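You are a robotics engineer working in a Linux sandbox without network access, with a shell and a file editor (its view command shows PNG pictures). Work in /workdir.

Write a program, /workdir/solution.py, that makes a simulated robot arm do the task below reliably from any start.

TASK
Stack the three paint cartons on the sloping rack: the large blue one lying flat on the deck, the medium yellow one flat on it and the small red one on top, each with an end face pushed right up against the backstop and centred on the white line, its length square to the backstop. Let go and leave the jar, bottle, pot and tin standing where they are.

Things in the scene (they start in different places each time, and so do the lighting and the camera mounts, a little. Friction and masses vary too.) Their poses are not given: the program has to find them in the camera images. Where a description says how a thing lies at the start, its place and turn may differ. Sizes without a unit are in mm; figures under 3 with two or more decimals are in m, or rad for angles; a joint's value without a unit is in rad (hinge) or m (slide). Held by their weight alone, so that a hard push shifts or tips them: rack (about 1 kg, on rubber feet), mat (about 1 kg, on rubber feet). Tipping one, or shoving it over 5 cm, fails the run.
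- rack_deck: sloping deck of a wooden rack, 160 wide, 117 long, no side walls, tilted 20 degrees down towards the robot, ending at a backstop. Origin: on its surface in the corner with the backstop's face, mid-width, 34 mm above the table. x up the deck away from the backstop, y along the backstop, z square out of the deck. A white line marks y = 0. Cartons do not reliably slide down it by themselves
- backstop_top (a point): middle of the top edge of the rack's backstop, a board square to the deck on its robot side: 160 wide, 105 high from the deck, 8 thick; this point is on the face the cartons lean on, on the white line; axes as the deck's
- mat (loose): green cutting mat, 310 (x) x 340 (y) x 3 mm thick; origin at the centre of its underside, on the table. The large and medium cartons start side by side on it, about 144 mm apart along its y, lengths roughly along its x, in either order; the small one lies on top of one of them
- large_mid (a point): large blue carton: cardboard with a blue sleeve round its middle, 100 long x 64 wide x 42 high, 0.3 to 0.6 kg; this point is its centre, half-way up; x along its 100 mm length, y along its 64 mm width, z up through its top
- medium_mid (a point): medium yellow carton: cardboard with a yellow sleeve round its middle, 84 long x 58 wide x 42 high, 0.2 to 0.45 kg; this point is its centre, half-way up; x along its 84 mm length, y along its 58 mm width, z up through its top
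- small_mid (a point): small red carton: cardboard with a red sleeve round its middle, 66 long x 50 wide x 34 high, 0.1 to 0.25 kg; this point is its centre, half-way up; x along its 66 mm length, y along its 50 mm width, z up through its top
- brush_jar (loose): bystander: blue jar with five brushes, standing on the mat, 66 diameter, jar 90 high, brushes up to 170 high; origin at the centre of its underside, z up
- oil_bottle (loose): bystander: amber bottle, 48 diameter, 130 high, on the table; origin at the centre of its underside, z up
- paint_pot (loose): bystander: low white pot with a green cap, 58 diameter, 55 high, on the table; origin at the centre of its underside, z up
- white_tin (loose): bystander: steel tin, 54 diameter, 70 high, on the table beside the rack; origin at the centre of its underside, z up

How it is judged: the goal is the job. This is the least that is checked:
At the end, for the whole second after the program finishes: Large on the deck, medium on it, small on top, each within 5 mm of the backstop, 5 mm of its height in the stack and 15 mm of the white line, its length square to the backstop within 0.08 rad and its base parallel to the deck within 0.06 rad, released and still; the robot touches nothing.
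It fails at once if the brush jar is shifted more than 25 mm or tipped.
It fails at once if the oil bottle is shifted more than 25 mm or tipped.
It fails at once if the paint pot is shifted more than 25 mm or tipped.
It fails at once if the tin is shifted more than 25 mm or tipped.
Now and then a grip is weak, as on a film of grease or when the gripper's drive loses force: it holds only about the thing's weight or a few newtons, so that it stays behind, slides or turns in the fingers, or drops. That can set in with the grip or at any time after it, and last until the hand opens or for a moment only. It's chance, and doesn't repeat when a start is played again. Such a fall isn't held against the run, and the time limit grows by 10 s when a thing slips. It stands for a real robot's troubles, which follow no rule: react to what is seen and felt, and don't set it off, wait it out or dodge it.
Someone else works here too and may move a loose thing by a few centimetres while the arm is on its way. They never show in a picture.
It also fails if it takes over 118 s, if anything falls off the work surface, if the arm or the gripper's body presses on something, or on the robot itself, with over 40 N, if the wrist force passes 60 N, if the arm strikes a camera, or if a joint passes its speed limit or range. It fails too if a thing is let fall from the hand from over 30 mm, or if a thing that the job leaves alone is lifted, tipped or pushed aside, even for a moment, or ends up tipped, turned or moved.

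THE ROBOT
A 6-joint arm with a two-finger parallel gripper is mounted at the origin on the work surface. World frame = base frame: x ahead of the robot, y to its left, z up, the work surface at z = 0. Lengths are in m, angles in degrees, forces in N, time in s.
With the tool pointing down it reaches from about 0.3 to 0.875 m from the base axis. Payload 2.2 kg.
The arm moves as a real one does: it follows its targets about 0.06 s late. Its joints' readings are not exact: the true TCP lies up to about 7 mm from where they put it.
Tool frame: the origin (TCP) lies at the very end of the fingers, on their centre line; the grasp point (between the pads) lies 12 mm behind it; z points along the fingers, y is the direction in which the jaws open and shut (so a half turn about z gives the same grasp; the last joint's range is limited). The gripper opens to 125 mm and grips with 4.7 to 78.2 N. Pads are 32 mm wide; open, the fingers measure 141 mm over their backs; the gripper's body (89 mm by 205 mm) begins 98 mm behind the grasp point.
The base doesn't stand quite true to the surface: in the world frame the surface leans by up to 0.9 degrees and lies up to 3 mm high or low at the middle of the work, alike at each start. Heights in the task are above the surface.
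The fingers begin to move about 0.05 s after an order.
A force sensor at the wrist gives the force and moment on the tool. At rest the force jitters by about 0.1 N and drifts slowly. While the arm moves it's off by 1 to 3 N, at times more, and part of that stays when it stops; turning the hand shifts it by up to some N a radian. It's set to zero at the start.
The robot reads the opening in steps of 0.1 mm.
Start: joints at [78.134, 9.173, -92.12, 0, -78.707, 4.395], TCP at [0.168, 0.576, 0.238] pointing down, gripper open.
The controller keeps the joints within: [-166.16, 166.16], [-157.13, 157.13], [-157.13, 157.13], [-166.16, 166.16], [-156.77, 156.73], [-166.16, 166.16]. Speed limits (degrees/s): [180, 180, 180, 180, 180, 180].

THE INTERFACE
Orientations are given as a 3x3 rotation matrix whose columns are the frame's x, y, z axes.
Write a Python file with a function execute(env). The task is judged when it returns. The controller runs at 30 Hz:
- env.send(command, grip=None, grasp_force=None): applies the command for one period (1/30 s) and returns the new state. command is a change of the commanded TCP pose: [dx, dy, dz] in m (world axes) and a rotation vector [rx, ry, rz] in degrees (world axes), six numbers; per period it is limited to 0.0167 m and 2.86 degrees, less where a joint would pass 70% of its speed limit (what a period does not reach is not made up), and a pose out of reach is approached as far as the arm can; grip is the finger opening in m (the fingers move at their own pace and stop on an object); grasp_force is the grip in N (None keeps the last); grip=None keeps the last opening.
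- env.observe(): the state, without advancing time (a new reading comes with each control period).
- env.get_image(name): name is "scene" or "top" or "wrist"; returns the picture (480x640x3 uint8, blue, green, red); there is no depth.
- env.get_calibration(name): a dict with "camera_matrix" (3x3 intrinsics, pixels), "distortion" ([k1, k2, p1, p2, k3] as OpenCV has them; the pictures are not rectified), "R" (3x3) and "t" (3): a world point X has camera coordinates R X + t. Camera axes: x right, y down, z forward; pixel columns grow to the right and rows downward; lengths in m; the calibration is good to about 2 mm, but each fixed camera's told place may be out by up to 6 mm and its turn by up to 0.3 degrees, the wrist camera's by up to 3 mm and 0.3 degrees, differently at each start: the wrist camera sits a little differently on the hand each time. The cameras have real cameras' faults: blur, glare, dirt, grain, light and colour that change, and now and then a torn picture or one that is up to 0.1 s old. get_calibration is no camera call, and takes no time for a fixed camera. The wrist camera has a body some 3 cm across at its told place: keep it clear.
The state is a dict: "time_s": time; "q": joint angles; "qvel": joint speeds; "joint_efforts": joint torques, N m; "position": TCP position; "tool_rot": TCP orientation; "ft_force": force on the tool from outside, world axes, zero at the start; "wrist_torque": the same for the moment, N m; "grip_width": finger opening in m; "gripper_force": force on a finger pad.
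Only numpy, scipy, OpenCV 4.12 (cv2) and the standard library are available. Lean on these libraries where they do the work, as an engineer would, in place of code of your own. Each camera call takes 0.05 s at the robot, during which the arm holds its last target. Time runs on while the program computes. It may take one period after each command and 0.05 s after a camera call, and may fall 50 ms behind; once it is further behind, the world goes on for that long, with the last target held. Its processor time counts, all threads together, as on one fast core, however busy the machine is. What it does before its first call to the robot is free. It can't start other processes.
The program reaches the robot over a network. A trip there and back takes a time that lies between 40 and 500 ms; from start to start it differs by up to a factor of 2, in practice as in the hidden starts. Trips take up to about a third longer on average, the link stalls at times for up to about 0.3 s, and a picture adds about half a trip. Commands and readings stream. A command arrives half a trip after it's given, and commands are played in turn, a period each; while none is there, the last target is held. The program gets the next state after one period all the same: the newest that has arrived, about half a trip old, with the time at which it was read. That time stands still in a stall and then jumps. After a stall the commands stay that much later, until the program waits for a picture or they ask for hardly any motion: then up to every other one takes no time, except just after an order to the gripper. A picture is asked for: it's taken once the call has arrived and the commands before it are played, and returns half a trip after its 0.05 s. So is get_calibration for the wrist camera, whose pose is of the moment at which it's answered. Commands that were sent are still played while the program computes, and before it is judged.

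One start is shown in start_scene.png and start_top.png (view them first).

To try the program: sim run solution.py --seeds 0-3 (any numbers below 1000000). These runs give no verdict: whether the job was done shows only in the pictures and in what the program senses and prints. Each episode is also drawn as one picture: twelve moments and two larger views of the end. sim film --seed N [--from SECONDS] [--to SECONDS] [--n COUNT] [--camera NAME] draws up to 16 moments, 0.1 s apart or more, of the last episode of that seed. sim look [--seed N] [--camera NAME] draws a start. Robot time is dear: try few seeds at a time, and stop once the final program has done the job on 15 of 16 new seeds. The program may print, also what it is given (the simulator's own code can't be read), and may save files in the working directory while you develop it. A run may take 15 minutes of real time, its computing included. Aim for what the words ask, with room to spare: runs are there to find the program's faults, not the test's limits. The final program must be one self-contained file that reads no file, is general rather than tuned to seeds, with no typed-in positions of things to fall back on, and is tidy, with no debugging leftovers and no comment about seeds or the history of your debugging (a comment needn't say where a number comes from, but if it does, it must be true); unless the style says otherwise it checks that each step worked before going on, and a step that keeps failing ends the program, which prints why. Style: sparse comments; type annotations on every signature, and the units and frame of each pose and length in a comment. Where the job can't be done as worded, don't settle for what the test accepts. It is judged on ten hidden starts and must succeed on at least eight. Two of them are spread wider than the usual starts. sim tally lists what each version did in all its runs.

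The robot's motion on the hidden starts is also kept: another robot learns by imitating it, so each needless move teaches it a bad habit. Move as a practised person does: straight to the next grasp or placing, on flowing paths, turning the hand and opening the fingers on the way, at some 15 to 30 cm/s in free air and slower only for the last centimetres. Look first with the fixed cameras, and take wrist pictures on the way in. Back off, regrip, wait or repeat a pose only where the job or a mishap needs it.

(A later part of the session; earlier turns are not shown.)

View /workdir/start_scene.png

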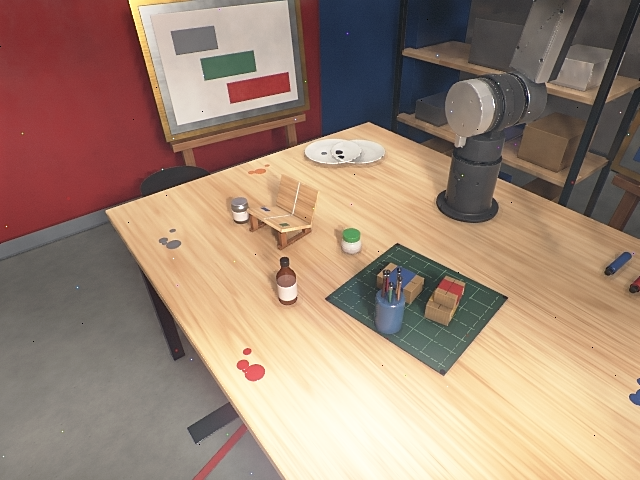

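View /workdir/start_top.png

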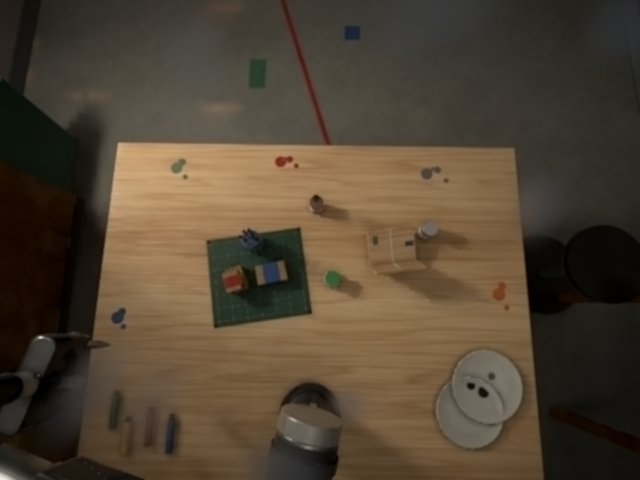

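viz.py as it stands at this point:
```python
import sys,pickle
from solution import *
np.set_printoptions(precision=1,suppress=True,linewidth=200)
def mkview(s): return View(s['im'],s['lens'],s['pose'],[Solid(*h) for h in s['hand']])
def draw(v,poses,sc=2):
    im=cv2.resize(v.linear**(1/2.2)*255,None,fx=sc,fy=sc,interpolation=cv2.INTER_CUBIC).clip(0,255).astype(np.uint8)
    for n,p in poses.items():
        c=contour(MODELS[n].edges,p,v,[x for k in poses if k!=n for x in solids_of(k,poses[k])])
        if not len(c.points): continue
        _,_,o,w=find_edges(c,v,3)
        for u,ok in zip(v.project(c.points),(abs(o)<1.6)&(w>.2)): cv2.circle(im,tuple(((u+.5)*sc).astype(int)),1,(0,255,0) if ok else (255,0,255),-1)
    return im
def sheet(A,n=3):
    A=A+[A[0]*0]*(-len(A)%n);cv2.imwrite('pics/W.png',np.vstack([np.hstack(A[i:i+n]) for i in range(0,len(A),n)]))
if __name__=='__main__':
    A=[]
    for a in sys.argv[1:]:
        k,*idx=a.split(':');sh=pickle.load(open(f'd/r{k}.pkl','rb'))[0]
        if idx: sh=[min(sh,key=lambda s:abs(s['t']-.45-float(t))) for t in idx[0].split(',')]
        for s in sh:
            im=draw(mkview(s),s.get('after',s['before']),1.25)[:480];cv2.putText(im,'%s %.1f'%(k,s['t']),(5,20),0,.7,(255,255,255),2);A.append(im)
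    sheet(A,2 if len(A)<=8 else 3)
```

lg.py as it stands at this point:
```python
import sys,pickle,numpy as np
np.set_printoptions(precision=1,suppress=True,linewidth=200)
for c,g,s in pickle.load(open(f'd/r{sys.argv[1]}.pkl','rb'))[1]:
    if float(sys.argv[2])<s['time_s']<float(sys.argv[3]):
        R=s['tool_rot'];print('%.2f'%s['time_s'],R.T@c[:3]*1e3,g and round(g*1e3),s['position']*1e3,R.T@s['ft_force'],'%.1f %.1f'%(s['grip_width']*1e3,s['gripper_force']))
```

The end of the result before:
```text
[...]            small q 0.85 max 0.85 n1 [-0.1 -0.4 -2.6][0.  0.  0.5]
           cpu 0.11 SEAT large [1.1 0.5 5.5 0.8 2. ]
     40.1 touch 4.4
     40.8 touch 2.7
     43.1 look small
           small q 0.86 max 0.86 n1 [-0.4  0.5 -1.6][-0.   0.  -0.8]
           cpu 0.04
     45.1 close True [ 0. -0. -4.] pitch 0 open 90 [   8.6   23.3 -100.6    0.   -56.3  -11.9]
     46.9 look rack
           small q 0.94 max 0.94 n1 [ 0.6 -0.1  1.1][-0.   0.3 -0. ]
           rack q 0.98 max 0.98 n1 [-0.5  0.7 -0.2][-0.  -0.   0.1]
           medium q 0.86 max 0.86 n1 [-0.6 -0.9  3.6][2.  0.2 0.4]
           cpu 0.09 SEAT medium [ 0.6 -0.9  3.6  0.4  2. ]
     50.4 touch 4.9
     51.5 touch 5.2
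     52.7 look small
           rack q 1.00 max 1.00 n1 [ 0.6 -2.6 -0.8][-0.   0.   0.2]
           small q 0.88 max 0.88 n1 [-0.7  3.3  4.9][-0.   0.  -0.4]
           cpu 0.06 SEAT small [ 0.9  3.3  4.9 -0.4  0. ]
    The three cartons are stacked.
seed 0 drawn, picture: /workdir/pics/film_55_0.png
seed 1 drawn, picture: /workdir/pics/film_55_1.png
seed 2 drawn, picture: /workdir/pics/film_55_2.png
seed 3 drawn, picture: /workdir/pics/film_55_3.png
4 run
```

```bash
cd /workdir; python3 viz.py 74237:49,61.8,65,75.6,79.1 29150:28.7,45.3 76177:17.3; python3 lg.py 74237 60.3 61.1;  python3 lg.py 76177 30.1 30.7; python3 lg.py 76177 12.4 13.2
```

View /workdir/pics/W.png

```text
60.31 [-0. -0. -0.] 0.0 [560.   -5.   15.6] [1.4 0.8 0.1] 49.8 26.0
60.34 [-0.  -0.  -0.2] 0.0 [560.   -5.   15.6] [1.4 0.5 0.2] 49.8 19.5
60.38 [-0.  -0.  -0.5] 0.0 [560.   -5.   15.6] [1.3 0.6 0.2] 49.9 6.4
60.42 [-0.  -0.  -0.9] 0.0 [560.   -5.   15.6] [1.2 0.8 0.2] 49.9 5.1
60.45 [-0.  -0.  -1.6] 0.0 [560.   -5.   15.6] [1.2 0.6 0.1] 49.9 4.9
60.48 [-0.   0.  -2.3] 0.0 [560.   -5.   15.6] [1.2 0.6 0.1] 49.9 4.8
60.52 [-0.1  0.1 -3.1] 0.0 [560.   -5.   15.6] [1.3 0.6 0.2] 49.9 4.8
60.54 [-0.2  0.2 -3.9] 0.0 [560.   -5.   15.6] [1.2 0.6 0. ] 49.9 4.8
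60.58 [-0.4  0.5 -4.6] 0.0 [560.   -5.   15.6] [1.2 0.6 0.2] 49.9 4.8
60.62 [-0.7  0.9 -5.3] 0.0 [560.   -5.   15.6] [1.4 0.6 0.5] 49.9 4.8
60.65 [-1.1  1.4 -5.9] 0.0 [560.   -5.   15.7] [1.5 0.4 1.1] 49.9 4.8
60.68 [-1.5  2.  -6.3] 0.0 [559.7  -5.   16.2] [1.6 0.1 1.6] 49.9 4.8
60.70 [-2.   2.5 -6.6] 0.0 [559.4  -5.   16.7] [1.  0.2 1.4] 49.9 4.8
60.73 [-2.4  3.1 -6.9] 0.0 [559.1  -5.   18. ] [ 1.5 -0.1  1.3] 49.9 4.8
60.78 [-2.7  3.5 -7.1] 0.0 [558.1  -5.1  20.7] [ 2.  -0.1  2.1] 49.9 4.8
60.82 [-2.9  3.8 -7.2] 0.0 [557.   -5.2  23.6] [1.  0.5 2.7] 49.9 4.8
60.85 [-3.1  4.  -7.3] 0.0 [556.6  -5.2  27.8] [0.6 0.2 3. ] 49.9 4.8
60.88 [-3.1  4.1 -7.4] 0.0 [557.1  -5.4  31.9] [ 1.7 -0.7  2.7] 49.5 4.2
60.91 [-3.1  4.1 -7.4] 0.0 [558.   -6.1  38.5] [ 2.9 -0.5  0.7] 33.1 0.0
60.95 [-2.5  3.5 -6.3] 0.0 [558.1  -7.5  47.3] [ 4.1 -0.4  0.1] 14.1 0.0
60.98 [-2.   2.9 -5.2] 0.0 [556.5  -9.   54.2] [ 4.6 -0.5  0.2] 7.1 0.0
61.01 [-1.6  2.2 -4.1] 0.0 [554.  -10.4  59.4] [3.4 0.1 0.2] 4.2 0.0
61.02 [-1.1  1.6 -3. ] 0.0 [553.  -10.9  61.2] [2.4 0.2 0.4] 3.5 0.0
61.05 [-0.7  1.  -1.9] 0.0 [548.9 -13.4  68.2] [1.6 0.5 0.6] 1.8 0.0
61.08 [-0.3  0.4 -0.8] 0.0 [544.7 -16.1  75.4] [1.5 0.6 1.1] 0.8 0.0
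30.11 [-0.9 -0.6 -4.1] 0.0 [639.6 -85.8  17.4] [ 0.4  1.  -0.4] 57.8 26.0
30.15 [-1.5 -1.1 -4.3] 0.0 [639.6 -85.8  17.4] [0.6 0.8 1. ] 57.8 26.0
30.18 [-2.4 -1.7 -4.3] 0.0 [639.6 -85.7  17.6] [1.3 1.  3.1] 57.8 26.0
30.20 [-3.4 -2.4 -4.1] 0.0 [639.4 -85.6  17.7] [1.7 1.1 4.3] 57.8 26.0
30.23 [-4.3 -3.1 -3.7] 0.0 [638.7 -85.4  18.2] [1.  0.8 4.5] 57.8 26.0
30.26 [-5.2 -3.8 -3.4] 0.0 [637.4 -85.2  19.6] [0.  0.2 4.9] 57.8 26.0
30.32 [-5.9 -4.3 -3.1] 0.0 [636.  -85.1  25.3] [-0.4  0.6  5.9] 57.8 26.0
30.34 [-6.2 -4.9 -2.9] 0.0 [636.  -85.1  27.5] [-0.4  0.8  5.1] 57.8 26.0
30.37 [-6.1 -5.3 -2.9] 0.0 [636.3 -85.1  31.2] [0.5 1.4 4.5] 57.8 26.0
30.40 [-5.8 -5.7 -3. ] 0.0 [636.5 -84.8  36.7] [1.3 3.1 3.6] 57.7 26.0
30.45 [-5.2 -6.1 -3.1] 0.0 [634.9 -83.1  45. ] [3.8 5.3 0.3] 52.5 0.0
30.49 [-4.6 -6.5 -3.2] 0.0 [630.6 -79.9  51.4] [2.4 1.  0.1] 29.5 0.0
30.52 [-3.3 -5.9 -2.8] 0.0 [625.6 -76.5  55.4] [2.  1.3 0.1] 14.8 0.0
30.56 [-2.4 -5.1 -2.4] 0.0 [619.5 -72.6  58.7] [2.1 2.3 0.1] 7.3 0.0
30.59 [-1.8 -4.  -1.9] 0.0 [612.3 -68.1  61.7] [1.  1.9 0.1] 3.6 0.0
30.62 [-1.2 -3.  -1.4] 0.0 [606.8 -64.5  63.8] [-0.2  2.7  0.1] 2.2 0.0
30.63 [-0.7 -1.9 -0.9] 0.0 [603.2 -61.9  65.2] [ 0.3  2.2 -0. ] 1.5 0.0
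30.67 [-0.3 -0.8 -0.4] 0.0 [596.4 -56.2  68.1] [-0.3  1.7  0.1] 0.7 0.0
12.42 [-0.3 -0.   0.3] 0.0 [559.9 284.8  75.9] [-1.5  0.6  4.3] 63.9 26.0
12.45 [-0.2 -0.   0.2] 0.0 [559.7 284.9  74.9] [-1.4  0.7  4.2] 63.9 26.0
12.48 [-0.1 -0.   0.1] 0.0 [559.6 285.1  74. ] [-1.4  0.6  4. ] 63.9 26.0
12.52 [-0.  -0.   0.1] 0.0 [559.4 285.3  73.2] [-1.2  0.6  3.9] 63.9 26.0
12.53 [-0. -0.  0.] 0.0 [559.3 285.4  73. ] [-1.3  0.6  3.6] 63.9 26.0
12.53 [-0. -0.  0.] 0.0 [559.3 285.4  72.8] [-1.2  0.5  3.7] 63.9 26.0
12.57 [-0.2  0.  -0. ] 0.0 [559.  285.6  72. ] [-1.1  0.4  3.8] 63.9 26.0
12.65 [-0.2 -0.  -0. ] 0.0 [558.1 285.6  70. ] [-1.5  0.5  2.5] 63.9 26.0
12.68 [-0.2 -0.  -0. ] 0.0 [558.1 285.6  69.9] [-1.1  0.8 -0. ] 63.9 26.0
12.72 [-0.2 -0.  -0. ] 0.0 [558.1 285.6  69.9] [-1.3  1.1 -0.3] 63.9 26.0
12.76 [-0.2 -0.  -0. ] 0.0 [558.2 285.7  69.8] [-1.1  1.4 -1.7] 63.9 26.0
12.79 [-0.2 -0.  -0. ] 0.0 [558.2 285.7  69.8] [-0.9  1.7 -1.8] 63.9 26.0
12.81 [-0.2 -0.  -0. ] 0.0 [558.1 285.7  69.8] [-0.8  1.7 -2.1] 63.9 26.0
12.84 [-0.2 -0.  -0. ] 0.0 [558.2 285.7  69.8] [-0.8  1.8 -2.4] 63.9 26.0
12.89 [-0.2 -0.  -0. ] 0.0 [558.1 285.7  69.8] [-0.2  2.4 -3.1] 63.9 26.0
12.93 [-0.2 -0.  -0. ] 0.0 [558.1 285.7  69.8] [ 0.3  2.5 -4. ] 63.9 26.0
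12.96 [-0.2 -0.  -0. ] 0.0 [558.1 285.8  69.7] [ 0.9  2.7 -5.1] 63.9 26.0
12.99 [-0.2 -0.  -0. ] 0.0 [558.1 285.8  69.7] [ 1.3  2.9 -5.8] 63.9 26.0
12.99 [0.9 0.  0. ] 0.0 [558.1 285.8  69.7] [ 1.3  2.9 -5.8] 63.9 26.0
13.06 [0.9 0.  0. ] 0.0 [557.9 286.   69.6] [ 1.9  3.  -7.3] 63.9 26.0
13.08 [0.9 0.  0. ] 0.0 [557.9 286.   69.6] [ 2.   3.  -7.5] 63.9 26.0
13.12 [0. 0. 0.] 0.0 [557.8 286.1  69.6] [ 2.   3.  -7.4] 63.9 26.0
13.16 [ 0.  0. -0.] 0.0 [557.7 286.2  69.6] [ 2.2  2.8 -7.1] 63.9 26.0
13.19 [ 0.  0. -0.] 0.0 [557.5 286.3  69.5] [ 2.2  2.7 -7.1] 63.9 26.0
```

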